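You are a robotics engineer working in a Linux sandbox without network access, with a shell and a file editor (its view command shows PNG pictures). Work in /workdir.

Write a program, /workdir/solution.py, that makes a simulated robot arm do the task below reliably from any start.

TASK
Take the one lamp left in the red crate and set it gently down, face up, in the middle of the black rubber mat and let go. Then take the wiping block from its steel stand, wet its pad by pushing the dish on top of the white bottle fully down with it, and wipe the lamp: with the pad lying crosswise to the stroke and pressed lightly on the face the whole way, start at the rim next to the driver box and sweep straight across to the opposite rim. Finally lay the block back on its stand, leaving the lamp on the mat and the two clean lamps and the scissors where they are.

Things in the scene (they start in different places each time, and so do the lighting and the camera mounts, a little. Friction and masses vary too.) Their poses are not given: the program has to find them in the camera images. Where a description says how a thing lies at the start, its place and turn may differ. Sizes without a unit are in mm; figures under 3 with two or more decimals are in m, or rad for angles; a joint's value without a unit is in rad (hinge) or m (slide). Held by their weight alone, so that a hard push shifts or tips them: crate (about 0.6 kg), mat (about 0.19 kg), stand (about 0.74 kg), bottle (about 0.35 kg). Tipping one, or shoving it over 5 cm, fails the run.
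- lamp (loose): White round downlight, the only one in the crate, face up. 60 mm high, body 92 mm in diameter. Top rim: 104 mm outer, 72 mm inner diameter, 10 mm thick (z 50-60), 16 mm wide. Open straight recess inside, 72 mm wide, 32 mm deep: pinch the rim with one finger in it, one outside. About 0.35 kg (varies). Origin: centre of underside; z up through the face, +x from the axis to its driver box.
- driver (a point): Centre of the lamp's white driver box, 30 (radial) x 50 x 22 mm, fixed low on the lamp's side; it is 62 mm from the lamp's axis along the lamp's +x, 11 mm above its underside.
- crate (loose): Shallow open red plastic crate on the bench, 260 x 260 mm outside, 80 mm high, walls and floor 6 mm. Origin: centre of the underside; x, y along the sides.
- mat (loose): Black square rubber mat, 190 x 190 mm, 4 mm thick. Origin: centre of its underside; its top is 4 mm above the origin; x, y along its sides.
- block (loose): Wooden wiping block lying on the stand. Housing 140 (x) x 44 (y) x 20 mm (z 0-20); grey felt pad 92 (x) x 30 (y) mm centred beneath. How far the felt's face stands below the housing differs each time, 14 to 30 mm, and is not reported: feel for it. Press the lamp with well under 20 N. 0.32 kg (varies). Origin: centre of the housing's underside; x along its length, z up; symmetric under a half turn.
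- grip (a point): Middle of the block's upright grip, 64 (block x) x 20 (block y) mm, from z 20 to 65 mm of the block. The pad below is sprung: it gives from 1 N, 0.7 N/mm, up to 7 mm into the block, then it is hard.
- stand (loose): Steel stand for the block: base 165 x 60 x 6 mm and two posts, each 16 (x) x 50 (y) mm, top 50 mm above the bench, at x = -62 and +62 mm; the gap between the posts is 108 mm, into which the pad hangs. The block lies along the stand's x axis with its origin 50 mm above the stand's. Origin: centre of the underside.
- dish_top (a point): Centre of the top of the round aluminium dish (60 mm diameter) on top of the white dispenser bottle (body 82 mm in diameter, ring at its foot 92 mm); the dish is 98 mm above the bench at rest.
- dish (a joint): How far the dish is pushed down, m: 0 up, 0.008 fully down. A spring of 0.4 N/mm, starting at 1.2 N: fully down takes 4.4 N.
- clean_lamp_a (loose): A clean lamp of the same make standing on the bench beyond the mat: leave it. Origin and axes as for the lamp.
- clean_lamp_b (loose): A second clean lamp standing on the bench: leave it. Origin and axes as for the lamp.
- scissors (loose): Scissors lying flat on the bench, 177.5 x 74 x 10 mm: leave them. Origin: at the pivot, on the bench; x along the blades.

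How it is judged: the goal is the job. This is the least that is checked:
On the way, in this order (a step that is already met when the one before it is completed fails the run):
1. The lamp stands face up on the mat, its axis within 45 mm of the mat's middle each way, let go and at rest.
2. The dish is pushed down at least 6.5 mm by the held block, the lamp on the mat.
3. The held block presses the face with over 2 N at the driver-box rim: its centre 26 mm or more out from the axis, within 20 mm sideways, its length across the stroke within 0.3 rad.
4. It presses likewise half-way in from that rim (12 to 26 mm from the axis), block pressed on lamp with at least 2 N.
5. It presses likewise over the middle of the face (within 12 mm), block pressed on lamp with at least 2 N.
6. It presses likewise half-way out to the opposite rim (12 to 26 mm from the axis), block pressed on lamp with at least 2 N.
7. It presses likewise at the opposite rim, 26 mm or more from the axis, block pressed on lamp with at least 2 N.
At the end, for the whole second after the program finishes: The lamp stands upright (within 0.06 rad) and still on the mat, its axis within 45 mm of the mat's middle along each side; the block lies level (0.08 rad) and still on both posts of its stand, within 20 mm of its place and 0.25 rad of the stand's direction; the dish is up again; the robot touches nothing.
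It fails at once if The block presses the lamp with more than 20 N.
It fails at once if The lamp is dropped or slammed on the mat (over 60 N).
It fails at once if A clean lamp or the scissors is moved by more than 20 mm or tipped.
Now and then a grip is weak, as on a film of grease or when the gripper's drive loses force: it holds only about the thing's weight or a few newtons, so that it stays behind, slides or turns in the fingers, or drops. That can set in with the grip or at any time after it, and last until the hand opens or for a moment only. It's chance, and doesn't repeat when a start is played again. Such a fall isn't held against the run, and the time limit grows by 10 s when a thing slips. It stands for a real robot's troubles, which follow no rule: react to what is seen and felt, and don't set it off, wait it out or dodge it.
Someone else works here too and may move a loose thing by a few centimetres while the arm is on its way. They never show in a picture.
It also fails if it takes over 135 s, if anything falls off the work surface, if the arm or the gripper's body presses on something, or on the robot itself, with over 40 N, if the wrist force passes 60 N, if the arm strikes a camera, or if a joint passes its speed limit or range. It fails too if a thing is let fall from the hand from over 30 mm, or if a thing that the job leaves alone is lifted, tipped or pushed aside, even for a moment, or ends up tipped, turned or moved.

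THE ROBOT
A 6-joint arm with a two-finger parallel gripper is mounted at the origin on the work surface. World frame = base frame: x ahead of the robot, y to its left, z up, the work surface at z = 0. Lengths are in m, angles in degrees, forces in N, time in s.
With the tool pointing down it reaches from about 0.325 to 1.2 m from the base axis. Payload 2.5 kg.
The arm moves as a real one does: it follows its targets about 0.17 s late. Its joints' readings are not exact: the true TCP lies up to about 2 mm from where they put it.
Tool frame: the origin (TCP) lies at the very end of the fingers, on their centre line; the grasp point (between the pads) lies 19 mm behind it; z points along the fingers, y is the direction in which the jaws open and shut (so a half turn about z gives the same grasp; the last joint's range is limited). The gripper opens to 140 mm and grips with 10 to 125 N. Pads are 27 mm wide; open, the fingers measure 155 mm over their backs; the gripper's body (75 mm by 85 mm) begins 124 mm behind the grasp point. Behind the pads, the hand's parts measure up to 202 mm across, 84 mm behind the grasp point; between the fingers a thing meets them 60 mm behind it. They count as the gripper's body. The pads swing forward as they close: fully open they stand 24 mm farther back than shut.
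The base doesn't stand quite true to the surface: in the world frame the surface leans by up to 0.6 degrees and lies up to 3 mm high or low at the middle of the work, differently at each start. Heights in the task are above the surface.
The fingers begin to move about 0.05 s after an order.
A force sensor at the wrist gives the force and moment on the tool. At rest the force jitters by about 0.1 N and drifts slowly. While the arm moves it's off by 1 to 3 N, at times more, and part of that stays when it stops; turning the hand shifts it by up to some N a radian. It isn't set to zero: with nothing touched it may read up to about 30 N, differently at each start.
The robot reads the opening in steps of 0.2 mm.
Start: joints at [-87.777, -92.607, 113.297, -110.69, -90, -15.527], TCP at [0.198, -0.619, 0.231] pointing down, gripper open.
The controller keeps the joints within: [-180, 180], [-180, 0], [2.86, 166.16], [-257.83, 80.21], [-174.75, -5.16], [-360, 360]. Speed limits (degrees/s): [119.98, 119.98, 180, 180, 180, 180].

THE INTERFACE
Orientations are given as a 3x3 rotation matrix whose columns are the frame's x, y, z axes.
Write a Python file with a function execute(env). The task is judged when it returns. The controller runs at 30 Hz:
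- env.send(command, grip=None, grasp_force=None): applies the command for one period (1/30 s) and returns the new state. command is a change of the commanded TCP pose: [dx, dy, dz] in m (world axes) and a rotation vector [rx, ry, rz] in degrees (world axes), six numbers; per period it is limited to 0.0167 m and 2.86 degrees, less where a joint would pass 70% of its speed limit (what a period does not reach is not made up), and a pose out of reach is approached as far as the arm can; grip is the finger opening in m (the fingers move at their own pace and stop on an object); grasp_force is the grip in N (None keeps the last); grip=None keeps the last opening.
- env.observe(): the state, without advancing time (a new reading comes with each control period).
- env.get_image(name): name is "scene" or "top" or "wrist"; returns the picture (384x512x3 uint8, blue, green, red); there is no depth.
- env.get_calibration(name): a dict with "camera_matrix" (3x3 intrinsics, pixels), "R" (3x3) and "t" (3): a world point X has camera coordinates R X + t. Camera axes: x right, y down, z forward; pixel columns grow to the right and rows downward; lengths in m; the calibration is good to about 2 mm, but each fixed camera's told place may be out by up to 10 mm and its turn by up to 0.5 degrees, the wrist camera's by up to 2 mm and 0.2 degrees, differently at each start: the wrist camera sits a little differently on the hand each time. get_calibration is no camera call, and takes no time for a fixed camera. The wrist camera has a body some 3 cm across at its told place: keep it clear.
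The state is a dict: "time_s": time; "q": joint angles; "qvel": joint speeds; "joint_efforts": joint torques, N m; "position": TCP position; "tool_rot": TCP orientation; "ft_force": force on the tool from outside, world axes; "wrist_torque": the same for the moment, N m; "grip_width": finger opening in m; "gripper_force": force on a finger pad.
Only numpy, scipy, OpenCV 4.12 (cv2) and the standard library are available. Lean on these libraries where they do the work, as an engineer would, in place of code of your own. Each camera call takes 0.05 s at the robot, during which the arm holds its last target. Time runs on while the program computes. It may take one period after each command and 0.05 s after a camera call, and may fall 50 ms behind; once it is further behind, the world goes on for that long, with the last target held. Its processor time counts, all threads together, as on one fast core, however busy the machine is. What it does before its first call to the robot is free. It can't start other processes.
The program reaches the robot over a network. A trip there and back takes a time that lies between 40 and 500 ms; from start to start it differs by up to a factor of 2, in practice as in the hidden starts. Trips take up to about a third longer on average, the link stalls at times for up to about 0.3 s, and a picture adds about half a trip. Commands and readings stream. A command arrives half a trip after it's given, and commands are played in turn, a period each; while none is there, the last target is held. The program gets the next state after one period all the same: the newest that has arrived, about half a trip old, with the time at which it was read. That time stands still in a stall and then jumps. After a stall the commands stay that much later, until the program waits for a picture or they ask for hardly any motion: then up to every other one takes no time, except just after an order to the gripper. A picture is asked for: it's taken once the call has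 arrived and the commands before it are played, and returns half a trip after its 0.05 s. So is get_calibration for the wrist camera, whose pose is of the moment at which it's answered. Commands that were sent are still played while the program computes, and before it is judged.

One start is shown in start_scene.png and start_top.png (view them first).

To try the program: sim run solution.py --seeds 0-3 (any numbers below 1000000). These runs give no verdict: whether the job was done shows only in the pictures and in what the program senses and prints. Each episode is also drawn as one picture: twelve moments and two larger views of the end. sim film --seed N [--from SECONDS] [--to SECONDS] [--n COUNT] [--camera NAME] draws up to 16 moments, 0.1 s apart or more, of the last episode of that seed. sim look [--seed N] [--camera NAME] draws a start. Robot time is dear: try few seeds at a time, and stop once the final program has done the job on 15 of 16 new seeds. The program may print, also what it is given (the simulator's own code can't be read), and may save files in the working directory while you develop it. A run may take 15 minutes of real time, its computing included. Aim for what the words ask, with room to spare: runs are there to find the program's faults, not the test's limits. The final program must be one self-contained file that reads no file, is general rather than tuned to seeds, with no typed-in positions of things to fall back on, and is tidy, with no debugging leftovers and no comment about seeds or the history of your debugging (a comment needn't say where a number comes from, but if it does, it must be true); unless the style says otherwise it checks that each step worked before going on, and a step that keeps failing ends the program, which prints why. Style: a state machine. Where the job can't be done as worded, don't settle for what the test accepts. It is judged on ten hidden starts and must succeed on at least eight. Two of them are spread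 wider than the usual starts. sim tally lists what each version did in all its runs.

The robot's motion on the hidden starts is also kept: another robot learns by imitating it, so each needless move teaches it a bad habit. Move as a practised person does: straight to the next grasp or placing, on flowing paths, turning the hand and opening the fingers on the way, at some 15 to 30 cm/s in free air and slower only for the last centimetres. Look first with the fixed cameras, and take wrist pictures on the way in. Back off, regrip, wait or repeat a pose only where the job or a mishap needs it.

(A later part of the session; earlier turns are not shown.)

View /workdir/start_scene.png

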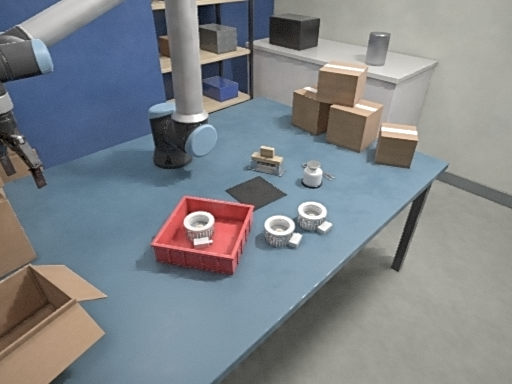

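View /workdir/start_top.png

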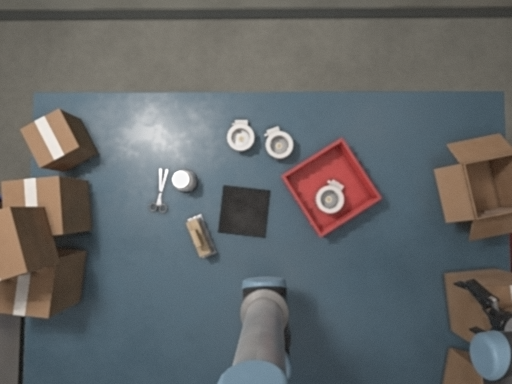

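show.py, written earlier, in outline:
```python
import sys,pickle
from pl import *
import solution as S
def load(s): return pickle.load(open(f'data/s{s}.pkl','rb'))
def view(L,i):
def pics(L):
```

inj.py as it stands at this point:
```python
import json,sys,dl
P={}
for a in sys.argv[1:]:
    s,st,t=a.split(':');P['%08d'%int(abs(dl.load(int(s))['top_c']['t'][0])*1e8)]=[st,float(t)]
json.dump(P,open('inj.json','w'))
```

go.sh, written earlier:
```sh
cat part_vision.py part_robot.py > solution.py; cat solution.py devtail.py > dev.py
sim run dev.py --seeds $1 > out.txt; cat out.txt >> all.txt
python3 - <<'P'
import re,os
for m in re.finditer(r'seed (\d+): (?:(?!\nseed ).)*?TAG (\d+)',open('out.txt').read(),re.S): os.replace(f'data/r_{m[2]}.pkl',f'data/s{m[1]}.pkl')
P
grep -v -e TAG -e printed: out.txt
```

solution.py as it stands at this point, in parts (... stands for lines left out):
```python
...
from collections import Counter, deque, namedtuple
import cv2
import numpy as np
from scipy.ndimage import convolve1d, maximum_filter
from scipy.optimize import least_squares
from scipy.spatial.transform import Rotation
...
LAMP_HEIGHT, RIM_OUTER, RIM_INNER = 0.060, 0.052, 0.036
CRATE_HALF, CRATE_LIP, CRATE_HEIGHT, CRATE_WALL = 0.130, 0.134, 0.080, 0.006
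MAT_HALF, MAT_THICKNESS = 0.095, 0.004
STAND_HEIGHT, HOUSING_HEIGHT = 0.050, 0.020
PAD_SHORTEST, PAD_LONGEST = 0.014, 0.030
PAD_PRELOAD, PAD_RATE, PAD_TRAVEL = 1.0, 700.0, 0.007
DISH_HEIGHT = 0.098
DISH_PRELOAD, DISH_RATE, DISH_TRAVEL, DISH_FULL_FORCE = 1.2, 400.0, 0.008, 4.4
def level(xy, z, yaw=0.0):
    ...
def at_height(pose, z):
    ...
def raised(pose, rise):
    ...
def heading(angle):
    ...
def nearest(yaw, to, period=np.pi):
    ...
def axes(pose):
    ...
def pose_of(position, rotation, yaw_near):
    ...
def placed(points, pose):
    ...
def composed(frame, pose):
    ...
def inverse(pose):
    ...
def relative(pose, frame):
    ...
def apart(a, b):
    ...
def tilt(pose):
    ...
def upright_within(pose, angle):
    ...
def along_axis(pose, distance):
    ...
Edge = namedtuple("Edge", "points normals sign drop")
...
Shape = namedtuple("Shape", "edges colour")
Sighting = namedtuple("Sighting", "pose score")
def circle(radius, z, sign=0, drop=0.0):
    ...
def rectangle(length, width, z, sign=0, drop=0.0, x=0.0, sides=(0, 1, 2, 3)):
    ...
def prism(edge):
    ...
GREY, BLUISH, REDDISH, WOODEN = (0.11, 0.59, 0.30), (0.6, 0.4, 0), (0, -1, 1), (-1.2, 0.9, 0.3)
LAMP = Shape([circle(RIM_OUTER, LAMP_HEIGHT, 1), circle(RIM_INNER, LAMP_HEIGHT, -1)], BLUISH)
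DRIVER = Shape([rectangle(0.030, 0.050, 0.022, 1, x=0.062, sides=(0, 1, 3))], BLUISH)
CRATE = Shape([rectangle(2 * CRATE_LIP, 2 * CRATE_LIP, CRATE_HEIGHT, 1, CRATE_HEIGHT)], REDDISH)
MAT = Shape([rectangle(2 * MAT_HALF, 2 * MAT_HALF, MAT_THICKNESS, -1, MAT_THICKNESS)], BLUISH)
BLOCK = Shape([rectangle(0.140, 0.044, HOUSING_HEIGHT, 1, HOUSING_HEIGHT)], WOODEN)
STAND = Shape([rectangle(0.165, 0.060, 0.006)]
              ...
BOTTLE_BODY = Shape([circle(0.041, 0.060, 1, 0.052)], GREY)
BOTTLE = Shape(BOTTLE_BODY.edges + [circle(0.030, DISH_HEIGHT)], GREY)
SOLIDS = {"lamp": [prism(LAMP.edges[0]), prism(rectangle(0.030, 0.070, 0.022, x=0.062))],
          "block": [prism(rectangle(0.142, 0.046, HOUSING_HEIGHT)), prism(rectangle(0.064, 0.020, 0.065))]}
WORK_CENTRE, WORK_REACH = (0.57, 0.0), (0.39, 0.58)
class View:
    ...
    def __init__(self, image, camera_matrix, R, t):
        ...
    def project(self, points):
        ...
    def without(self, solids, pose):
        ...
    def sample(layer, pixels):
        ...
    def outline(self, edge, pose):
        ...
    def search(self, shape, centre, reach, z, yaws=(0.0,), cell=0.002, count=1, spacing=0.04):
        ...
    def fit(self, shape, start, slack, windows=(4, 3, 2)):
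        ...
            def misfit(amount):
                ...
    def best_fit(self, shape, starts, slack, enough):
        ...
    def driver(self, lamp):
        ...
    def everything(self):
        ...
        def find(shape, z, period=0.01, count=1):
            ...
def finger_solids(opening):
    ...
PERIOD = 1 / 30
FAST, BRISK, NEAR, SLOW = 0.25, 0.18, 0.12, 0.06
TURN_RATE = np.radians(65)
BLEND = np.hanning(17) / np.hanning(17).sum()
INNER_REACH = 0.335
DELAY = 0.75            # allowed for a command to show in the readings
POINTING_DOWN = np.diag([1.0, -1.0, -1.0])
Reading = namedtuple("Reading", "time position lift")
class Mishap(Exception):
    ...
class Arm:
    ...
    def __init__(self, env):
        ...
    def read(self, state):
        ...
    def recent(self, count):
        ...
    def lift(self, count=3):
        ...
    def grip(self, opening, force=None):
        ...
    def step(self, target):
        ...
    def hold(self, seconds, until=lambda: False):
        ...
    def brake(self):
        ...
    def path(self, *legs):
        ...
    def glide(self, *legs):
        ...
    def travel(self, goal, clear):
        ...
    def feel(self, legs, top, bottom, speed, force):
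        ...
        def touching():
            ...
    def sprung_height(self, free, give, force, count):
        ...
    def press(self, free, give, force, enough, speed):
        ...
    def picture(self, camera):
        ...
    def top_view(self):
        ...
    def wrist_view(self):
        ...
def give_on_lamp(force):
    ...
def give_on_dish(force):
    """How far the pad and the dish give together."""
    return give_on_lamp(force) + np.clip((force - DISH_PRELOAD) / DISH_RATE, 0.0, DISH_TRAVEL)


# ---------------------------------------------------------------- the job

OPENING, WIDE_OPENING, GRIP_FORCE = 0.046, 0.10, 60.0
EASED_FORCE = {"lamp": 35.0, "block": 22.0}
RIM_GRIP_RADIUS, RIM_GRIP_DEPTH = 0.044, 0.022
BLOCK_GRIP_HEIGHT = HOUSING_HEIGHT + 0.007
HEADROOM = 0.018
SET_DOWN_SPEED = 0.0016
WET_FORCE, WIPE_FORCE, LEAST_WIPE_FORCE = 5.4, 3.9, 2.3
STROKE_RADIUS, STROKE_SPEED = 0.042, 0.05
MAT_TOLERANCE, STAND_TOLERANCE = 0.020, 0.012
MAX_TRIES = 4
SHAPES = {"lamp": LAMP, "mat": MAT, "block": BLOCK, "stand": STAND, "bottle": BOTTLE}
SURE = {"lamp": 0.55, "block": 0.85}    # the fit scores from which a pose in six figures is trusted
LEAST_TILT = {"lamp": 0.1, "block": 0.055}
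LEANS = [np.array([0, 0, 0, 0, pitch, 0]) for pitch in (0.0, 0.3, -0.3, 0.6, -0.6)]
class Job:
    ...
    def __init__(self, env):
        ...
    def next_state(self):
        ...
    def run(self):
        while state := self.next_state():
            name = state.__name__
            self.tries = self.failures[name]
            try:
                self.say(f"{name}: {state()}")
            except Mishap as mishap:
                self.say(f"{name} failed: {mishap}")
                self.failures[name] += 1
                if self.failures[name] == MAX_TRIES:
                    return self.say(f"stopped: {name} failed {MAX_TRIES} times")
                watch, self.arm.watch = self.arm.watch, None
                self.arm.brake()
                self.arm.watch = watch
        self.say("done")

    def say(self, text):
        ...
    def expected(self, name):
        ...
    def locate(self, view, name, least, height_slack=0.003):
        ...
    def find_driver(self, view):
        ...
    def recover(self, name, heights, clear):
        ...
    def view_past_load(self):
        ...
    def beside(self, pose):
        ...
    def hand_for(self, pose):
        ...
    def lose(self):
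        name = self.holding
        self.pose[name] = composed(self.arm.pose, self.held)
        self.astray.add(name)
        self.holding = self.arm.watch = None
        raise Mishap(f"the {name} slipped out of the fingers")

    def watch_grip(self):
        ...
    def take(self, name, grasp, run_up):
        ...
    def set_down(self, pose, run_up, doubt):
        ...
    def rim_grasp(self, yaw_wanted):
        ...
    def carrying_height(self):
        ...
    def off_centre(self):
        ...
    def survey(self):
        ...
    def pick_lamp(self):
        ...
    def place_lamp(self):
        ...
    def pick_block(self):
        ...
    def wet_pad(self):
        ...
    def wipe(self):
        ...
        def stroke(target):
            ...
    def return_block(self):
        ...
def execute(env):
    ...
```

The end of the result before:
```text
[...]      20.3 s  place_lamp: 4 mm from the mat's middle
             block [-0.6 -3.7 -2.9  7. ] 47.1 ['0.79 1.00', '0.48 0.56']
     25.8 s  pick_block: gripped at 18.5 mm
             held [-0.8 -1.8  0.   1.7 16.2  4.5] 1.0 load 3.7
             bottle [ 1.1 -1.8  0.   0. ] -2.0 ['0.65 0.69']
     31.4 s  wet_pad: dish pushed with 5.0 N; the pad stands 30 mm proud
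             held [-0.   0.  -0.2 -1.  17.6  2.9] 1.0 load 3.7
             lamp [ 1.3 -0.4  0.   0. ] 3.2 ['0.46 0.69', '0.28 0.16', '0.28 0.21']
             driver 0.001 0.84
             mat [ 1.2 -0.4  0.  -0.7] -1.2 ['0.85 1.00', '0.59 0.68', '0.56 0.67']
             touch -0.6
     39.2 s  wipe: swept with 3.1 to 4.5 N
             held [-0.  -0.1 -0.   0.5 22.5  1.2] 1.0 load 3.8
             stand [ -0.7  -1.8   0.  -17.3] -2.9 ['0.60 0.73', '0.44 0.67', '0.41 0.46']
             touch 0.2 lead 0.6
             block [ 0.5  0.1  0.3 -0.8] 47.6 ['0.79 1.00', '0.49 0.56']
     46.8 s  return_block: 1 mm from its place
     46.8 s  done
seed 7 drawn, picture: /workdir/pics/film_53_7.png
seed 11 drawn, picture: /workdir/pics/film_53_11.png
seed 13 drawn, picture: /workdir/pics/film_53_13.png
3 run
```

```bash
cd /workdir; python3 - <<'E'
from show import *
for sd,a,b in((7,8.9,11.3),(11,34,37)):
  L=load(sd);C=L['s0']['position']+np.cumsum([c[:3] for c,g,s in L['log']],0)
  for (c,g,s),cc in zip(L['log'],C):
    t=s['time_s']
    if a<t<b: print('%.2f %.2f %.2f'%(t,cc[2]*1e3,s['position'][2]*1e3),np.round(s['ft_force']-L['s0']['ft_force'],1),g,round(s['grip_width'],4),round(s['gripper_force'],1))
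  print()
E
sim film --seed 7 --from 9.7 --to 11.2 --n 6 --camera wrist
```

```text
8.93 128.00 128.35 [-1.1  1.5 -4.3] None 0.0137 62.7
8.97 128.00 128.16 [-0.7  2.5 -4.4] None 0.0137 62.7
9.01 128.00 128.00 [-0.3  2.4 -4.3] None 0.0137 62.7
9.04 128.00 127.91 [-0.9  1.7 -4.4] None 0.0137 62.7
9.07 128.00 127.83 [-1.   2.1 -4.3] None 0.0137 62.7
9.54 127.97 127.63 [-1.1  0.3 -4.4] 0.0 0.0137 62.7
9.57 127.84 127.60 [-1.1  0.3 -4.5] None 0.0137 62.7
9.61 127.47 127.61 [-1.1  0.3 -4.4] None 0.0137 62.7
9.64 126.74 127.61 [-1.   0.4 -4.3] None 0.0137 62.7
9.68 125.51 127.63 [-1.1  0.2 -4.4] None 0.0137 62.7
9.69 123.70 127.61 [-1.1  0.3 -4.3] None 0.0137 62.7
9.69 121.25 127.61 [-1.1  0.3 -4.3] None 0.0137 62.7
9.71 118.19 127.64 [-1.1  0.3 -4.5] None 0.0137 62.7
9.74 114.59 127.59 [-1.2  0.3 -4.4] None 0.0137 62.7
9.78 110.57 127.63 [-1.   0.5 -4.5] None 0.0137 62.7
9.84 106.27 127.62 [-1.1  0.2 -4.4] None 0.0137 62.7
9.88 101.83 127.58 [-1.1  0.2 -4.3] None 0.0137 62.7
9.95 97.39 127.27 [-1.   0.  -3.9] None 0.0137 62.7
9.98 93.04 126.87 [-0.9  0.6 -3.2] None 0.0137 59.8
10.03 88.82 126.10 [-1.4 -0.3 -3.7] None 0.0137 58.4
10.06 84.72 125.28 [-1.1  0.4 -3.8] None 0.0137 58.4
10.09 80.68 124.01 [-0.8  0.2 -4.1] None 0.0137 58.4
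10.12 76.71 122.51 [-0.9  0.6 -4.2] None 0.0137 58.4
10.16 72.81 120.70 [-1.3 -0.1 -3.6] None 0.0137 58.4
10.19 69.02 118.55 [-1.4  0.2 -3.7] None 0.0137 58.4
10.21 65.39 117.22 [-1.4  0.5 -3.7] None 0.0137 58.4
10.24 61.95 114.33 [-1.   0.8 -3.7] None 0.0137 58.4
10.28 58.76 110.95 [-1.2  0.3 -4. ] None 0.0137 58.4
10.30 55.84 108.19 [-1.1  1.1 -3.9] None 0.0137 58.4
10.32 53.22 105.25 [-1.5  0.5 -4.7] None 0.0137 58.4
10.36 50.94 101.32 [-1.4  0.3 -5.6] None 0.0137 58.4
10.39 48.99 97.62 [-1.8 -0.4 -4. ] None 0.0137 58.3
10.45 47.38 91.49 [-0.4 -0.  -4. ] None 0.0137 58.4
10.48 46.09 87.92 [-0.8 -0.4 -4.2] None 0.0137 58.4
10.53 45.09 83.31 [-1.1 -0.6 -3.6] None 0.0137 58.4
10.56 44.34 79.56 [-1.2  0.3 -3.1] None 0.0137 58.4
10.59 43.81 75.79 [-0.7  0.4 -3.6] None 0.0137 58.4
10.61 43.46 73.96 [-1.2 -0.1 -3.7] None 0.0137 58.4
10.63 43.25 71.22 [-2.1  0.3 -3.5] None 0.0137 58.4
10.67 43.13 67.67 [-1.6  0.7 -4.1] None 0.0137 58.3
10.70 43.05 64.28 [-2.3  1.  -4.4] None 0.0137 58.3
10.73 43.00 61.16 [-1.4  0.6 -4.6] None 0.0137 58.3
10.77 42.94 58.17 [-1.6  0.1 -4.6] None 0.0137 58.3
10.80 42.89 55.47 [-1.8  0.3 -5.1] None 0.0137 58.3
10.84 42.84 52.51 [-1.6  0.5 -4.2] None 0.0137 58.3
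10.88 42.78 50.49 [-1.3  0.3 -5.1] None 0.0137 58.3
10.91 42.73 48.78 [-1.3  0.6 -4.9] None 0.0137 58.3
10.94 42.68 47.34 [-0.8  0.2 -5.1] None 0.0137 58.3
10.97 42.62 46.13 [-0.7  0.5 -5.2] None 0.0137 58.3
11.01 42.57 45.22 [-0.6  0.6 -4.8] None 0.0137 58.3
11.02 42.52 45.02 [-1.5  1.  -3.6] None 0.0137 58.6
11.03 42.46 44.83 [-1.9  1.9 -1.7] None 0.0137 58.9
11.06 42.41 44.34 [-5.7  3.2  4.8] None 0.0137 60.2

34.02 168.14 167.90 [-0.4  0.7 -2.8] None 0.0185 59.0
34.05 168.14 167.87 [-0.4  0.6 -3.5] None 0.0185 59.0
34.08 168.14 167.91 [ 0.   0.5 -3.5] None 0.0185 59.0
34.56 168.13 167.86 [ 0.6  0.3 -2.9] 0.0 0.0185 59.0
34.59 168.09 167.85 [ 0.5  0.2 -3. ] None 0.0185 59.0
34.64 167.98 167.87 [ 0.5  0.3 -2.9] None 0.0185 59.0
34.67 167.76 167.87 [ 0.5  0.2 -3. ] None 0.0185 59.0
34.71 167.39 167.85 [ 0.5  0.4 -3. ] None 0.0185 59.0
34.73 166.83 167.86 [ 0.6  0.3 -3. ] None 0.0185 59.0
34.73 166.05 167.86 [ 0.6  0.3 -3. ] None 0.0185 59.0
34.73 165.05 167.86 [ 0.6  0.3 -3. ] None 0.0185 59.0
34.73 163.84 167.86 [ 0.6  0.3 -3. ] None 0.0185 59.0
34.73 162.44 167.86 [ 0.6  0.3 -3. ] None 0.0185 59.0
34.73 160.88 167.86 [ 0.6  0.3 -3. ] None 0.0185 59.0
34.88 159.22 167.86 [ 0.5  0.2 -2.8] None 0.0185 59.0
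34.98 157.48 167.83 [ 0.7  0.4 -2.9] None 0.0185 59.0
35.01 155.71 167.85 [ 0.7  0.3 -2.9] None 0.0185 59.0
35.04 153.90 167.83 [ 0.6  0.4 -2.8] None 0.0185 59.0
35.08 152.03 167.82 [ 0.6  0.3 -2.9] None 0.0185 59.0
35.12 150.05 167.82 [ 0.6  0.2 -2.8] None 0.0185 59.0
35.15 147.89 167.79 [ 0.4  0.2 -2.9] None 0.0185 59.0
35.18 145.52 167.77 [ 0.5  0.2 -2.9] None 0.0185 59.0
35.23 142.90 167.58 [ 0.6  0.4 -2.8] None 0.0185 59.0
35.26 140.00 167.32 [ 0.6 -0.7 -3. ] None 0.0185 59.0
35.29 136.84 167.02 [ 0.9 -0.6 -2.3] None 0.0185 58.8
35.32 133.42 166.66 [ 0.6 -1.1 -2.7] None 0.0192 32.4
35.35 129.78 166.06 [ 0.7 -1.4 -3. ] None 0.0192 26.3
35.38 125.99 165.27 [-0.2 -0.9 -3. ] None 0.0192 24.4
35.41 122.08 164.56 [-0.3 -1.1 -3.3] None 0.0192 22.4
35.41 118.11 164.56 [-0.3 -1.1 -3.3] None 0.0192 22.4
35.44 114.11 163.42 [ 0.1 -0.9 -3.3] None 0.0192 24.8
35.48 110.11 162.14 [-0.  -0.6 -3. ] None 0.0192 24.8
35.55 106.13 158.92 [ 0.5  0.6 -3.4] None 0.0192 24.8
35.58 102.20 157.26 [ 0.3  0.6 -3.6] None 0.0192 24.8
35.61 98.36 155.98 [ 0.2  0.6 -3.8] None 0.0192 24.8
35.61 94.66 155.98 [ 0.2  0.6 -3.8] None 0.0192 24.8
35.64 91.14 154.22 [ 0.   0.3 -2.1] None 0.0192 24.8
35.67 87.84 152.33 [ 0.8  1.  -2.5] None 0.0192 24.8
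35.76 84.81 146.93 [ 0.6  1.  -1.4] None 0.0192 24.8
35.79 82.07 144.38 [ 0.2  0.8 -2.3] None 0.0192 24.8
35.81 79.64 143.05 [ 0.4  1.  -1. ] None 0.0192 24.8
35.84 77.56 140.15 [ 0.5  0.5 -1.6] None 0.0192 24.8
35.88 75.82 137.10 [ 0.6  0.9 -2. ] None 0.0192 24.8
35.91 74.40 133.72 [ 0.5  1.1 -1.6] None 0.0192 24.8
35.91 73.28 133.72 [ 0.5  1.1 -1.6] None 0.0192 24.8
35.91 72.44 133.72 [ 0.5  1.1 -1.6] None 0.0192 24.8
35.94 71.82 130.25 [ 0.4  0.6 -2.3] None 0.0192 24.8
35.98 71.41 126.66 [ 0.7  0.7 -3. ] None 0.0192 24.8
36.08 71.15 114.12 [ 0.5 -0.6 -2.5] None 0.0192 24.8
36.11 70.99 111.20 [ 0.1 -0.5 -2.7] None 0.0192 24.8
36.12 70.91 110.23 [ 0.6 -0.5 -2.5] None 0.0192 24.8
36.15 70.85 106.38 [ 0.2 -0.  -3.1] None 0.0192 24.8
36.18 70.79 102.57 [-0.4  0.1 -2.8] None 0.0192 24.8
36.23 70.74 97.10 [ 0.2 -0.1 -2.1] None 0.0192 24.8
36.27 70.69 93.67 [ 1.4  0.1 -3.1] None 0.0192 24.8
36.30 70.63 90.35 [ 1.   0.7 -3.4] None 0.0192 24.8
36.33 70.58 87.22 [ 0.9  0.8 -3.2] None 0.0192 24.8
36.37 70.53 84.38 [ 1.3  0.3 -3.7] None 0.0192 24.8
36.40 70.47 81.89 [ 0.9  0.3 -3.8] None 0.0192 24.8
36.42 70.42 80.23 [ 0.9  0.3 -3.7] None 0.0192 24.8
36.46 70.37 78.20 [ 0.9  0.1 -3.1] None 0.0192 24.8
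36.49 70.31 76.49 [ 0.3  0.2 -2.8] None 0.0192 24.8
36.55 70.26 74.42 [-6.6 -3.8 31.3] None 0.0192 29.0
36.58 70.21 74.20 [-5.5 -1.9 32.9] None 0.0192 28.6
36.62 74.20 74.15 [-6.8 -2.7 38.9] 0.046 0.0192 29.3
36.62 74.20 74.15 [-6.8 -2.7 38.9] None 0.0192 29.3
36.65 74.20 74.09 [-7.9 -3.3 45. ] None 0.0192 29.9
36.68 74.20 74.05 [-8.7 -3.6 48.7] None 0.0192 30.3
36.73 74.22 74.01 [-9.1 -3.  52.7] None 0.0192 30.7
36.77 74.36 73.97 [-9.8 -4.  54.7] None 0.0192 30.9
36.80 74.73 73.93 [-9.9 -4.5 55.9] None 0.0192 31.0
36.83 75.48 73.93 [-9.5 -4.1 56.9] None 0.0192 31.1
36.87 76.74 73.88 [-10.4  -4.3  57.6] None 0.0192 31.2
36.90 78.64 73.52 [ 0.8 -0.1 -2. ] None 0.0234 0.0
36.96 81.27 72.50 [-0.1  0.1 -1. ] None 0.0373 0.0
36.99 84.64 72.73 [ 0.1 -0.  -0.4] None 0.0447 0.0

picture: /workdir/pics/part_0_7.png
```

View /workdir/pics/part_0_7.png

```bash
cd /workdir; python3 - <<'E'
from show import *
for sd in (7,11,13,8,9):
  L=load(sd);print(sd,[(round(s['time_s'],1),round(s['grip_width']*1e3,1),round(s['gripper_force'])) for (c,g,s),(_,_,p) in zip(L['log'][1:],L['log']) if abs(s['gripper_force']-p['gripper_force'])>2.5])
E
```

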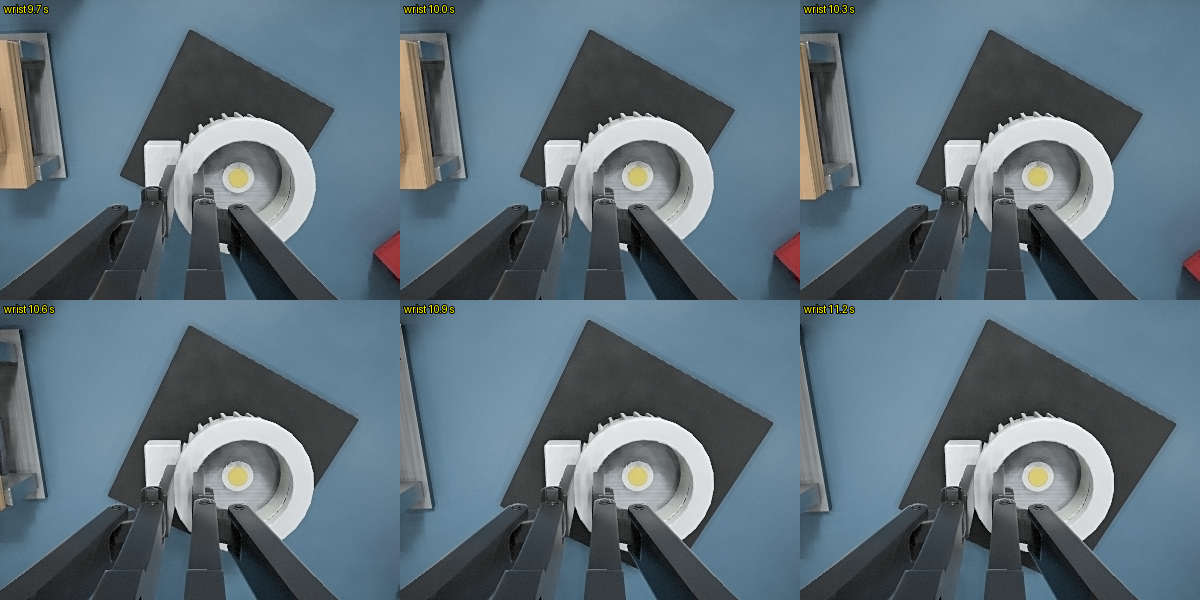

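```text
7 [(5.8, 15.3, 43), (5.8, 14.4, 52), (5.9, 14.0, 64), (10.0, 13.7, 60)]
11 [(6.5, 14.2, 52), (13.6, 22.2, 0), (19.0, 19.0, 37), (19.0, 18.3, 59), (31.3, 20.6, 0), (31.6, 24.0, 6), (31.6, 20.2, 10), (31.6, 18.5, 59), (35.3, 19.2, 32), (35.4, 19.2, 26), (36.5, 19.2, 29), (36.9, 23.4, 0)]
13 [(6.3, 17.6, 5), (6.3, 14.7, 47), (6.3, 14.2, 52), (6.5, 14.0, 64), (6.6, 15.6, 28), (6.6, 16.3, 15), (7.3, 16.0, 11), (7.4, 4.1, 0), (12.2, 16.0, 18), (12.2, 14.0, 52), (20.4, 46.0, 0), (25.7, 18.5, 56), (25.7, 18.5, 59), (45.3, 22.4, 0)]
8 [(6.3, 17.6, 6), (6.4, 14.7, 43), (6.4, 14.2, 51), (14.3, 46.0, 0), (18.8, 18.5, 56), (20.2, 30.5, 0), (25.9, 18.5, 58), (45.0, 20.8, 0)]
9 [(6.8, 17.2, 12), (6.8, 14.4, 51), (15.5, 46.0, 0), (20.6, 18.5, 59), (33.3, 24.5, 0), (33.5, 24.0, 7), (33.6, 18.5, 60), (41.3, 20.8, 0)]
```

```bash
cd /workdir; python3 - <<'E'
from show import *
ims=[]
for sd in (7,11,13,8,9,19):
  L=load(sd);t=np.array([s['time_s'] for c,g,s in L['log']]);ims.append(plot(t,[[s['gripper_force'] for c,g,s in L['log']],[min(s['grip_width']*1e3,25)*2 for c,g,s in L['log']],[70*(g==0.0) for c,g,s in L['log']]],str(sd),H=220))
cv2.imwrite('b.png',np.vstack(ims))
E
```

View /workdir/b.png

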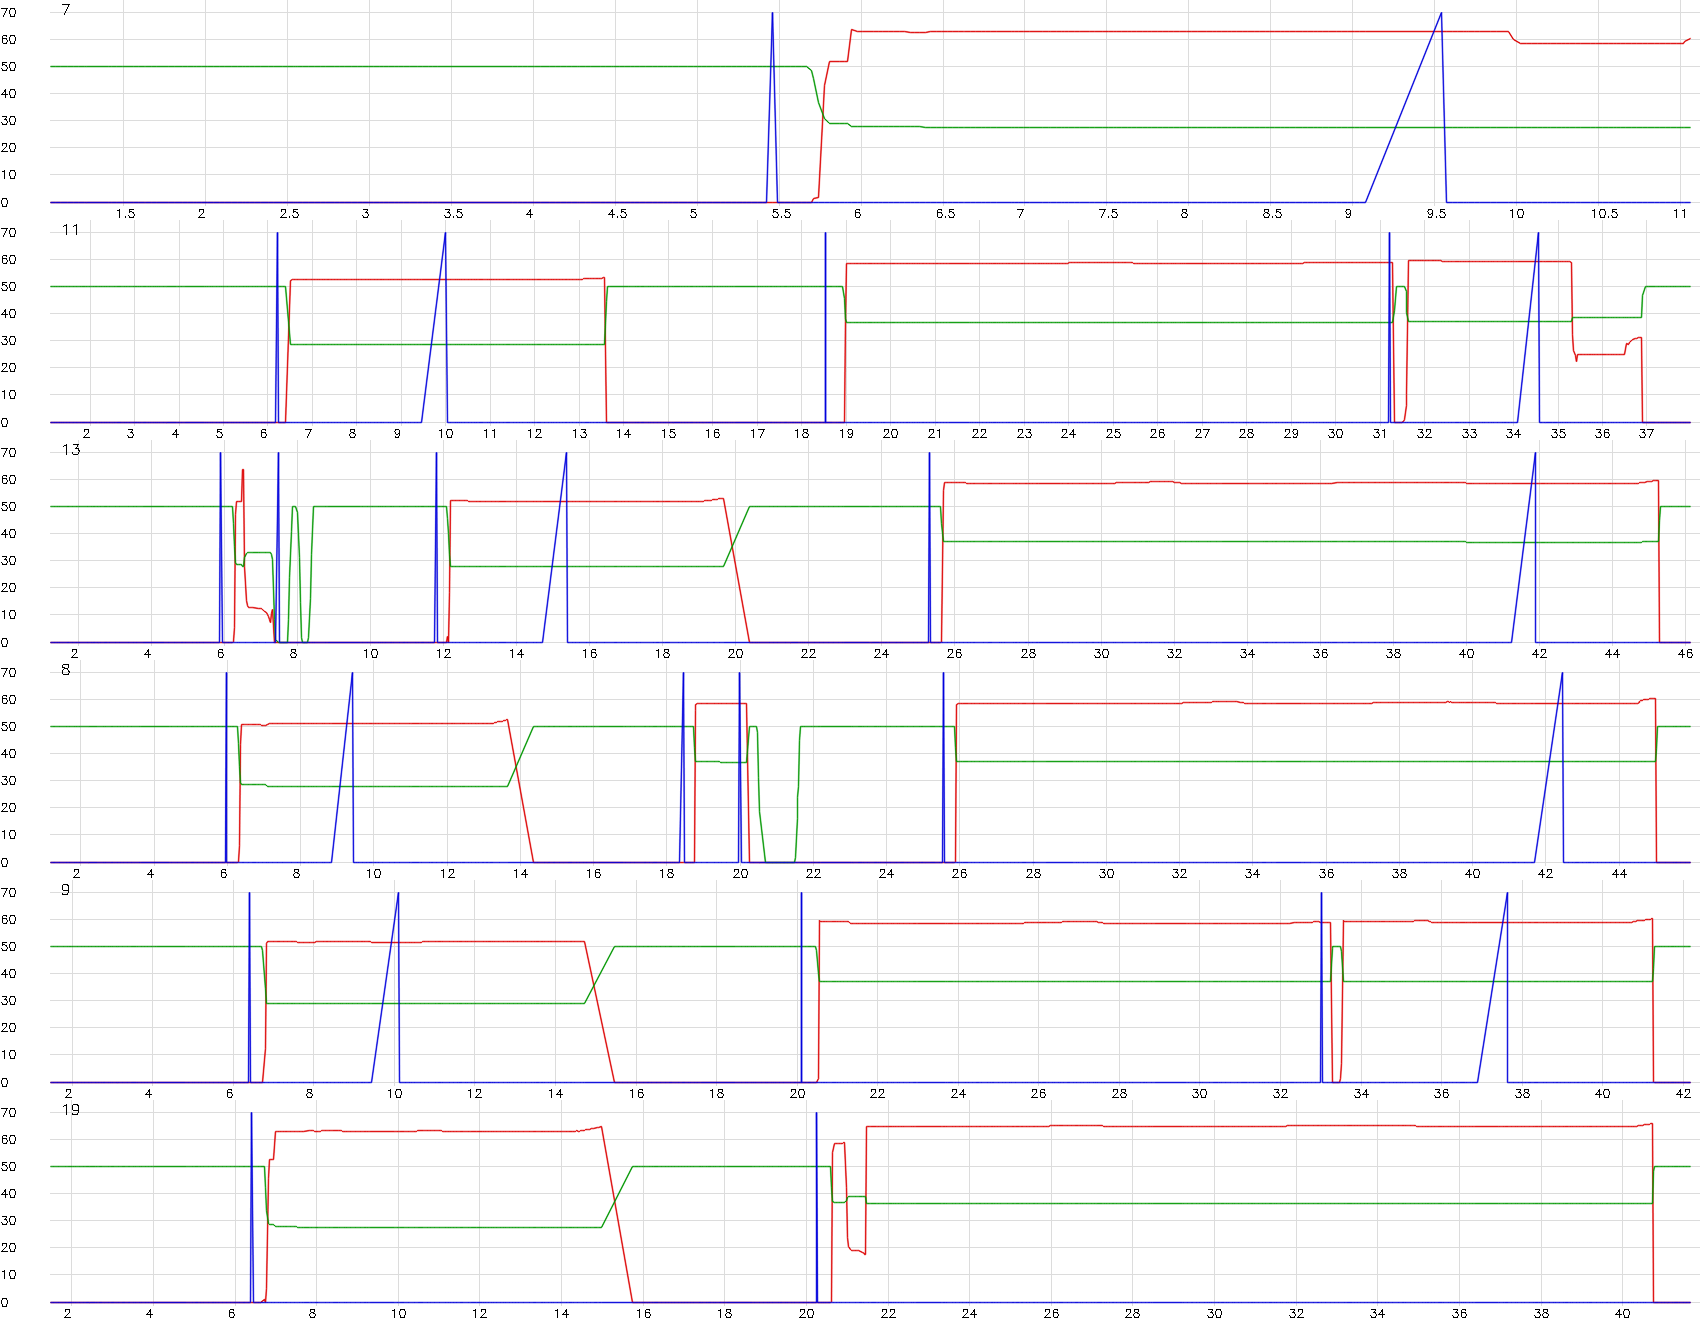

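```bash
cd /workdir; python3 - <<'E'
s=open('/workdir/solution.py').read()
def rep(a,b):
    global s
    assert s.count(a)==1,(s.count(a),a); s=s.replace(a,b)
rep('EASED_FORCE = {"lamp": 35.0, "block": 22.0}\n','')
rep('''and let go.

        The grip is eased first, so that an early contact slides the thing rather than jamming it.
        """
        arm = self.arm
        goal = self.hand_for(pose)
        doubt += 0.025 if self.held_unsure else 0.02 * tilt(self.held)
        legs = [(raised(goal, run_up), BRISK), (raised(goal, doubt + 0.012), NEAR)]
        arm.grip(0.0, EASED_FORCE[self.holding])
''','''and let go."""
        arm = self.arm
        goal, pinch = self.hand_for(pose), arm.state["gripper_force"]
        doubt += 0.025 if self.held_unsure else 0.02 * tilt(self.held)

        def watch_seat():
            self.watch_grip()
            if abs(arm.state["gripper_force"] - pinch) > 4.0 and arm.pose[2] > goal[2] + doubt:
                raise Mishap(f"the {self.holding} moved in the fingers on the way down")

        arm.watch = watch_seat
        legs = [(raised(goal, run_up), BRISK), (raised(goal, doubt + 0.007), NEAR), (raised(goal, doubt), 0.014)]
''')
rep('''                watch, self.arm.watch = self.arm.watch, None
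                self.arm.brake()
                self.arm.watch = watch
''','''                self.arm.watch = None
                self.arm.brake()
                self.arm.watch = self.watch_grip if self.holding else None
''')
open('/workdir/solution.py','w').write(s)
E
python3 inj.py 7:pick_block:1.0 11:wet_pad:6.9 ; bash go.sh 7,11,20-25 >/dev/null; grep -v -e TAG -e printed: -e survey: -e drawn -e '  mat ' -e '  driver' out.txt
```

```text
seed 7: ran (51.23 s, 1.54 s of it while the program computed)
  peaks (forces smoothed over 0.04 s; joint_speed as a share of its limit): {'wrist_N': 7.52, 'joint_speed': 0.42}
             lamp [-1.5  2.4 -5.5  0. ] 0.5 ['0.78 0.91']
      5.8 s  pick_lamp: gripped at 14.4 mm
             held [ -2.7   2.2  -0.4   0.  -36.1  30.3] 0.91 load 4.5
             touch 1.1 lead 0.4
             lamp [ 1.  -0.8 -0.4  0. ] 3.0 ['0.87 0.83']
     13.3 s  place_lamp: 1 mm from the mat's middle
             block [ 1.2  0.6  1.9 -4.1] 51.9 ['0.80 1.00', '0.52 0.56']
     17.7 s  pick_block: gripped at 18.3 mm
    INJECT 18.6917
     19.4 s  wet_pad failed: the block slipped out of the fingers
             recover [ 0.383  0.349  0.048  0.416 -0.608  0.   ] 0.9347826086956522
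             recover [ 0.379  0.348  0.048  0.418 -0.474 -0.002] 0.8695652173913043
     22.9 s  pick_block failed: the block isn't seen lying face up
             recover [ 0.381  0.349  0.049  0.418 -0.515  0.002] 0.9239130434782609
     27.5 s  pick_block: gripped at 17.9 mm
             held [  2.5  -0.9  -2.5  -0.8 -90.   -9.2] 0.98 load 2.8
             bottle [ 0.3 -3.2  0.   0. ] 0.2 ['0.61 0.69']
     33.3 s  wet_pad: dish pushed with 5.0 N; the pad stands 24 mm proud
             held [-0.  -0.2 -0.1  5.5 -2.7 -2.4] 1.0 load 2.9
             lamp [0.2 0.1 0.  0. ] 3.0 ['0.55 0.65']
             touch -0.3
     40.8 s  wipe: swept with 2.9 to 4.1 N
             held [ 0.2 -0.1 -0.2 -1.4 11.6 -7.6] 1.0 load 2.7
             stand [-0.8  0.6  0.  30. ] 1.9 ['0.45 0.78', '0.45 0.60', '0.34 0.49']
             touch -0.8 lead 0.6
             block [ 0.3  0.8  0.7 -0.1] 51.9 ['0.81 1.00', '0.52 0.55']
     49.7 s  return_block: 1 mm from its place
     49.7 s  done
seed 11: ran (46.86 s, 0.75 s of it while the program computed)
  peaks (forces smoothed over 0.04 s; joint_speed as a share of its limit): {'wrist_N': 5.99, 'joint_speed': 0.25}
             lamp [ 9.4 -3.  -5.9  0. ] 0.1 ['0.82 0.92']
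      6.6 s  pick_lamp: gripped at 14.4 mm
             held [ -6.4   0.7  -0.8   0.  -44.9  44.3] 0.8 load 4.4
             touch -0.1 lead 0.3
             lamp [ 2.6 -1.2 -0.1  0. ] -3.0 ['0.75 0.82']
     14.5 s  place_lamp: 3 mm from the mat's middle
             block [-0.9  1.7 -7.5 -5.2] 42.5 ['0.79 1.00', '0.53 0.64']
     19.4 s  pick_block: gripped at 18.5 mm
             held [  0.6  -1.9   0.2  -0.3 -14.1   3.3] 1.0 load 2.8
             bottle [ 1.1 -1.5  0.   0. ] -7.2 ['0.72 0.61']
     25.1 s  wet_pad: dish pushed with 4.9 N; the pad stands 24 mm proud
             held [ 0.   0.  -0.3  1.1 -6.5  1.4] 1.0 load 2.8
             lamp [0.4 0.2 0.  0. ] -3.0 ['0.39 0.52', '0.37 0.30']
             touch 1.3
     32.1 s  wipe: swept with 3.1 to 4.3 N
    INJECT 32.5083
     33.2 s  return_block failed: the block slipped out of the fingers
             recover [ 0.509  0.057  0.081 -0.017 -0.036  0.   ] 1.0
     37.6 s  pick_block: gripped at 18.3 mm
             held [ -0.9  -1.5  -1.8   0.1 -12.2   0.1] 1.0 load 2.8
             stand [ 1.7 -0.8  0.  10.4] -7.5 ['0.49 0.89', '0.38 0.58', '0.36 0.58']
             touch 0.3 lead 0.5
             block [ 0.2 -0.2 -0.  -0.9] 42.8 ['0.80 1.00', '0.50 0.60']
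     45.4 s  return_block: 0 mm from its place
     45.4 s  done
seed 20: ran (42.29 s, 0.89 s of it while the program computed)
  peaks (forces smoothed over 0.04 s; joint_speed as a share of its limit): {'wrist_N': 5.97, 'joint_speed': 0.29}; upsets: ['mat was moved 26 mm at 8.8 s']
             lamp [ 1.1  9.2 -1.4  0. ] 4.6 ['0.74 0.82']
      6.7 s  pick_lamp: gripped at 14.2 mm
             held [ -2.4  -3.    0.2  -0.  -29.8 -17.9] 0.83 load 4.2
             touch -0.4 lead 0.6
             lamp [ 1.  -0.   0.5  0. ] 1.6 ['0.78 0.73']
     15.0 s  place_lamp: 1 mm from the mat's middle
             block [ 0.9 -0.7 -3.9 -0.9] 46.1 ['0.79 1.00', '0.52 0.60']
     20.0 s  pick_block: gripped at 18.3 mm
             held [ 0.1 -1.1  0.3  2.3  1.9  3. ] 1.0 load 3.0
             bottle [ 1.5 -0.3  0.   0. ] -3.2 ['0.68 0.56']
     26.0 s  wet_pad: dish pushed with 5.0 N; the pad stands 22 mm proud
             held [-0.3 -0.  -0.5  3.  -2.9  5.7] 1.0 load 2.9
             lamp [ 0.5 -0.1  0.   0. ] 1.6 ['0.56 0.83', '0.38 0.17']
             touch 1.6
     33.1 s  wipe: swept with 3.2 to 4.2 N
             held [ 0.1 -0.1 -0.4 -1.4 13.2 -1.2] 1.0 load 2.9
             stand [  0.9   0.8   0.  -13.4] -3.9 ['0.42 0.77', '0.30 0.51', '0.29 0.48']
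             touch -0.2 lead 0.6
             block [ 0.3  0.9 -0.  -2.5] 45.8 ['0.79 1.00', '0.52 0.57']
     40.8 s  return_block: 1 mm from its place
     40.8 s  done
seed 21: ran (42.66 s, 0.6 s of it while the program computed)
  peaks (forces smoothed over 0.04 s; joint_speed as a share of its limit): {'wrist_N': 7.91, 'joint_speed': 0.26}
             lamp [-8.9 -8.2  0.4  0. ] 6.4 ['0.85 0.96']
      6.3 s  pick_lamp: gripped at 14.2 mm
             held [ -2.8  -2.5  -1.2  -0.  -25.3 -39.8] 0.91 load 3.9
             touch 0.1 lead 0.5
             lamp [ 2.7 -0.7  1.3  0. ] 4.9 ['0.81 0.72']
     14.0 s  place_lamp: 3 mm from the mat's middle
             block [-1.4 -4.2 -2.3  3.2] 47.7 ['0.79 1.00']
     19.2 s  pick_block: gripped at 18.3 mm
             held [-0.2 -1.2 -1.1  3.4 21.9  1.6] 1.0 load 2.9
             bottle [-1.7 -4.2  0.   0. ] -1.4 ['0.61 0.68']
     25.1 s  wet_pad: dish pushed with 5.1 N; the pad stands 22 mm proud
             held [ 0.1  0.1  0.1  0.3 21.5  3.2] 1.0 load 3.2
             lamp [ 0.6 -0.3  0.   0. ] 4.9 ['0.43 0.20', '0.41 0.61', '0.27 0.19']
             touch -0.4
     32.9 s  wipe: swept with 3.1 to 4.2 N
             held [-0.1 -0.2 -0.2  1.4 22.6  0.3] 1.0 load 3.0
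             stand [-0.3  0.5  0.  17.7] -2.3 ['0.45 0.84', '0.36 0.49', '0.36 0.42']
             touch -0.9 lead 0.6
             block [ 0.2  0.5  0.7 -3.2] 47.5 ['0.80 1.00', '0.49 0.55']
     41.1 s  return_block: 0 mm from its place
     41.1 s  done
seed 22: ran (42.27 s, 0.53 s of it while the program computed)
  peaks (forces smoothed over 0.04 s; joint_speed as a share of its limit): {'wrist_N': 8.66, 'joint_speed': 0.28}
             lamp [ 4.   1.5 -4.5  0. ] 1.5 ['0.83 0.97']
      6.8 s  pick_lamp: gripped at 14.2 mm
             held [ -2.3   1.4  -0.    0.  -30.8  15.5] 0.87 load 2.9
             touch 1.2 lead 0.6
             lamp [ 1.2 -0.7 -0.5  0. ] -0.1 ['0.88 0.85']
     14.1 s  place_lamp: 1 mm from the mat's middle
             block [-1.8 -0.9 -5.5  6.3] 44.5 ['0.80 1.00', '0.51 0.56']
     18.8 s  pick_block: gripped at 18.5 mm
             held [-0.2 -1.1 -0.4  2.2 18.8  2.1] 1.0 load 3.3
             bottle [ 0.6 -0.3  0.   0. ] -5.1 ['0.64 0.63']
     25.3 s  wet_pad: dish pushed with 5.0 N; the pad stands 19 mm proud
             held [-0.  -0.1 -0.1  3.4 23.9  1.7] 1.0 load 3.4
             lamp [-0. -0.  0.  0.] -0.1 ['0.50 0.61']
             touch 1.6
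     32.8 s  wipe: swept with 3.3 to 4.2 N
             held [ 0.   0.1  0.  -3.2 26.8 -0.3] 1.0 load 3.2
             stand [  0.8   3.5   0.  -10.2] -5.5 ['0.57 0.85', '0.42 0.61', '0.36 0.50']
             touch -0.1 lead 0.6
             block [ 0.1  0.4 -0.3 -1.1] 44.1 ['0.80 1.00']
     40.7 s  return_block: 0 mm from its place
     40.7 s  done
seed 23: ran (41.04 s, 0.7 s of it while the program computed)
  peaks (forces smoothed over 0.04 s; joint_speed as a share of its limit): {'wrist_N': 6.61, 'joint_speed': 0.22}; upsets: ['mat was moved 27 mm at 8.0 s']
             lamp [0.5 6.7 2.7 0. ] 8.7 ['0.84 0.88']
      6.3 s  pick_lamp: gripped at 14.2 mm
             held [ -3.1  -2.6  -1.8  -0.  -21.5 -22.9] 0.92 load 4.2
             touch -0.6 lead 0.5
             lamp [1.1 0.2 0.9 0. ] 5.6 ['0.85 0.85']
     14.2 s  place_lamp: 2 mm from the mat's middle
             block [-4.2 -2.1 -0.7  4.8] 49.3 ['0.82 1.00', '0.50 0.59']
     19.0 s  pick_block: gripped at 18.3 mm
             held [-0.  -1.4 -0.4  1.7  1.9  3.7] 1.0 load 3.2
             bottle [-5.1 -2.1  0.   0. ] 0.3 ['0.66 0.64']
     25.3 s  wet_pad: dish pushed with 5.0 N; the pad stands 13 mm proud
             held [ 0.1 -0.1 -0.1  1.  13.6  2.4] 1.0 load 3.3
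             lamp [0.8 0.  0.  0. ] 5.6 ['0.64 0.81']
             touch 0.4
     32.3 s  wipe: swept with 3.2 to 4.2 N
             held [-0.1  0.   0.  -1.9 20.4  0.3] 1.0 load 3.1
             stand [ -0.5   0.1   0.  -25.9] -0.7 ['0.50 0.70', '0.41 0.57', '0.39 0.69']
             touch -0.3 lead 0.6
             block [ 0.1  0.7  0.5 -4.4] 49.5 ['0.81 1.00', '0.52 0.59']
     39.5 s  return_block: 1 mm from its place
     39.5 s  done
seed 24: ran (45.06 s, 0.53 s of it while the program computed)
  peaks (forces smoothed over 0.04 s; joint_speed as a share of its limit): {'wrist_N': 5.79, 'joint_speed': 0.28}; upsets: ['mat was moved 35 mm at 9.0 s']
             lamp [  7.9 -15.1  -7.6   0. ] -1.6 ['0.77 0.87']
      6.9 s  pick_lamp: gripped at 14.9 mm
             held [ -1.3   0.1  -0.7  -0.  -12.4 -18.7] 0.81 load 2.6
             touch -1.0 lead 0.7
             lamp [ 1.6 -1.4  0.6  0. ] 0.9 ['0.78 0.82']
     15.8 s  place_lamp: 2 mm from the mat's middle
             block [ 9.7  2.7 -0.8  6.6] 49.2 ['0.79 1.00', '0.52 0.62']
     21.4 s  pick_block: gripped at 18.5 mm
             held [-1.   1.  -0.6  3.4  1.2  0. ] 1.0 load 3.7
             bottle [5.6 0.6 0.  0. ] -1.8 ['0.62 0.70']
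     27.3 s  wet_pad: dish pushed with 4.9 N; the pad stands 25 mm proud
             held [-0.   0.1 -0.4  2.3  7.9  5.8] 1.0 load 3.8
             lamp [ 1.  -1.3  0.   0. ] 0.9 ['0.39 0.59', '0.27 0.16', '0.25 0.13']
             touch -0.5
     35.1 s  wipe: swept with 3.0 to 4.4 N
             held [-0.  -0.1 -0.2 -0.1 17.6  1.2] 1.0 load 3.7
             stand [ 0.3  0.1  0.  22.3] -0.8 ['0.47 0.64', '0.42 0.65', '0.38 0.52']
             touch -0.8 lead 0.6
             block [ 0.5  0.2  0.4 -3.8] 48.7 ['0.79 1.00', '0.53 0.62']
     43.5 s  return_block: 1 mm from its place
     43.5 s  done
seed 25: ran (45.56 s, 0.8 s of it while the program computed)
  peaks (forces smoothed over 0.04 s; joint_speed as a share of its limit): {'wrist_N': 11.92, 'joint_speed': 0.21}
             lamp [ 6.7 -0.7 -1.9  0. ] 4.1 ['0.82 0.91']
      7.5 s  pick_lamp: gripped at 14.2 mm
             held [ -3.7   2.9  -0.5   0.  -35.   35.7] 0.88 load 2.5
             touch 0.3 lead 0.9
             lamp [ 2.  -1.5 -0.2  0. ] 1.5 ['0.90 0.81']
     16.2 s  place_lamp: 3 mm from the mat's middle
             block [-0.2  5.8 -1.8 -7.7] 48.2 ['0.80 1.00', '0.51 0.62']
     21.0 s  pick_block: gripped at 18.5 mm
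             held [ 0.6  0.3 -0.9  2.4 23.  -0.4] 1.0 load 3.5
             bottle [1.7 3.7 0.  0. ] -2.2 ['0.56 0.60']
     27.0 s  wet_pad: dish pushed with 5.2 N; the pad stands 22 mm proud
             held [-0.  -0.  -0.   2.1 22.4 -1.5] 1.0 load 3.6
             lamp [0.5 0.5 0.  0. ] 1.5 ['0.61 0.78']
             touch 1.7
     35.0 s  wipe: swept with 3.3 to 4.3 N
             held [-0.   0.1 -0.3 -0.9 24.8 -0.1] 1.0 load 3.5
             stand [ 1.3 -0.4  0.  -1.2] -1.8 ['0.48 0.80', '0.38 0.53', '0.35 0.60']
             touch -0.8 lead 0.9
             block [ 0.8  0.8  0.8 -1.4] 48.1 ['0.80 1.00', '0.52 0.62']
     44.0 s  return_block: 1 mm from its place
     44.0 s  done
8 run
```

```bash
cd /workdir; cat > t3.py <<'E'
from show import *
import solution as S
def case(s,what):
    L=load(s);i=[j for j,n,*_ in L['loc'] if n==[what]][-1]
    st=L['pics'][i][2];hp=S.pose_of(st['position'],st['tool_rot']@S.POINTING_DOWN,0)
    blk=[b for j,n,a,b,sc in L['loc'] if j==i and n==['BLOCK']][0]
    V=view(L,i).without(S.finger_solids(st['grip_width']),hp).without(S.SOLIDS['block'],blk)
    b0=[b for j,n,a,b,sc in L['loc'] if n==['BLOCK'] and sc>.95 and j>0][0]
    return V,S.raised(b0,-.05)
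C=[case(s,'STAND') for s in (8,9,12,13,14,15,16,17,18,19,20,21,22,23,24,25)]
R=S.rectangle
def dense(e,k): return S.Edge(np.repeat(e.points,k,0),np.repeat(e.normals,k,0),e.sign,e.drop)
posts=[R(.016,.05,.05,x=x) for x in(-.062,.062)]
var={'now':S.STAND,
 'short':S.Shape([R(.105,.06,.006,sides=(1,3)),dense(R(.165,.06,.006,sides=(0,2)),1)]+posts,S.GREY),
 'short2':S.Shape([R(.09,.06,.006,sides=(1,3)),R(.165,.06,.006,sides=(0,2))]+[dense(p,2) for p in posts],S.GREY),
 'chroma':S.Shape([R(.165,.06,.006,1)]+[R(.016,.05,.05,0,x=x) for x in(-.062,.062)],(-1,0,1.3)),
 'sign':S.Shape([R(.165,.06,.006,1,.006)]+[R(.016,.05,.05,1,x=x) for x in(-.062,.062)],(-1,0,1.3)),
 'sign2':S.Shape([R(.165,.06,.006,1,.006)]+[R(.016,.05,.05,1,x=x) for x in(-.062,.062)],(-1.5,0,1.6)),
 }
for k,sh in var.items():
    out=[]
    for V,g in C:
        r=V.search(sh,g,.075,g[2],g[3]+np.arange(-.42,.43,.07),count=4,spacing=.008)
        f=[V.fit(sh,x.pose,(.005,.005,0,.1,0,0)) for x in r]
        ok=[S.apart(x.pose,g)<.006 for x in f];sc=[a.score+b.score for a,b in zip(r,f)]
        t=max([c for c,o in zip(sc,ok) if o],default=0);i=sc.index(t) if t else 0
        out.append((t-max(c for c,o in zip(sc,ok) if not o),f[i].score,1000*S.apart(f[i].pose,g),f[i].pose[3]-g[3]))
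    print(k);print(np.round(np.array(out).T,2))
E
python3 -c "import numpy as np;np.set_printoptions(linewidth=200,suppress=True);exec(open('t3.py').read())"
```

```text
now
[[ 0.29  0.24  0.29  0.22  0.25  0.15  0.32  0.26  0.43  0.34  0.38  0.43  0.39  0.12  0.04  0.32]
 [ 0.76  0.78  0.78  0.73  0.77  0.67  0.78  0.72  0.86  0.82  0.77  0.84  0.85  0.7   0.64  0.8 ]
 [ 3.3   2.87  1.38  1.92  1.39  1.67  1.45  0.49  2.59  1.81  1.18  0.56  3.63  0.49  0.33  1.36]
 [ 0.03 -0.02  0.02 -0.02 -0.01 -0.02  0.02 -0.03 -0.02 -0.02 -0.01  0.02 -0.01 -0.03  0.02 -0.  ]]
short
[[ 0.37  0.33  0.25  0.26  0.24  0.2   0.52  0.45  0.53  0.39  0.41  0.53  0.47  0.14  0.15  0.26]
 [ 0.81  0.83  0.84  0.79  0.83  0.75  0.84  0.78  0.92  0.88  0.82  0.88  0.91  0.75  0.64  0.84]
 [ 3.28  2.87  1.39  1.96  1.4   1.64  1.47  0.48  2.55  1.8   1.16  0.56  3.64  0.51  0.31  1.35]
 [ 0.03 -0.02  0.02 -0.02 -0.01 -0.02  0.02 -0.03 -0.02 -0.02 -0.01  0.02 -0.01 -0.03  0.02 -0.  ]]
short2
[[ 0.53  0.48  0.33  0.38  0.34  0.29  0.52  0.5   0.72  0.67  0.66  0.46  0.69  0.26  0.31  0.4 ]
 [ 0.82  0.75  0.77  0.74  0.77  0.65  0.83  0.74  0.91  0.84  0.89  0.76  0.92  0.8   0.69  0.79]
 [ 3.16  2.87  1.52  2.24  1.49  1.56  1.33  0.62  2.68  1.63  0.93  0.54  3.46  0.93  0.61  1.24]
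 [ 0.03 -0.02  0.02 -0.01 -0.01 -0.02  0.02 -0.03 -0.02 -0.02 -0.01  0.02 -0.01 -0.02  0.02  0.  ]]
chroma
[[ 0.36  0.25  0.26  0.23  0.32  0.17  0.41  0.27  0.5   0.52  0.42  0.49  0.73  0.14  0.08  0.31]
 [ 0.65  0.77  0.78  0.74  0.78  0.68  0.67  0.72  0.85  0.82  0.73  0.84  0.86  0.7   0.62  0.79]
 [ 3.42  2.9   1.3   1.96  1.33  1.66  1.45  0.29  2.53  1.87  1.26  0.65  3.71  0.48  0.36  1.46]
 [ 0.03 -0.02  0.02 -0.02 -0.01 -0.02  0.02 -0.03 -0.02 -0.02 -0.01  0.02 -0.01 -0.03  0.02 -0.  ]]
sign
[[ 0.44  0.38  0.6   0.44  0.7   0.64  0.51  0.48  0.4   0.56  0.45  0.64  0.85  0.57  0.27  0.62]
 [ 0.68  0.73  0.76  0.73  0.79  0.68  0.69  0.69  0.84  0.77  0.71  0.84  0.88  0.7   0.61  0.78]
 [ 3.45  2.92  1.29  1.94  1.34  1.69  1.46  0.32  2.51  1.93  1.33  0.67  3.73  0.49  0.41  1.45]
 [ 0.03 -0.02  0.02 -0.02 -0.01 -0.02  0.02 -0.03 -0.02 -0.02 -0.01  0.02 -0.01 -0.03  0.02 -0.  ]]
sign2
[[ 0.43  0.37  0.44  0.43  0.55  0.49  0.49  0.5   0.52  0.49  0.49  0.6   0.68  0.53  0.26  0.5 ]
 [ 0.66  0.69  0.66  0.71  0.67  0.63  0.66  0.65  0.75  0.66  0.65  0.77  0.79  0.71  0.59  0.68]
 [ 3.53  3.03  1.25  2.12  1.3   1.76  1.66  0.23  2.59  2.24  1.63  0.79  3.78  0.53  0.3   1.66]
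 [ 0.03 -0.03  0.02 -0.02 -0.01 -0.02  0.02 -0.03 -0.02 -0.02 -0.01  0.02 -0.01 -0.03  0.02 -0.  ]]
```

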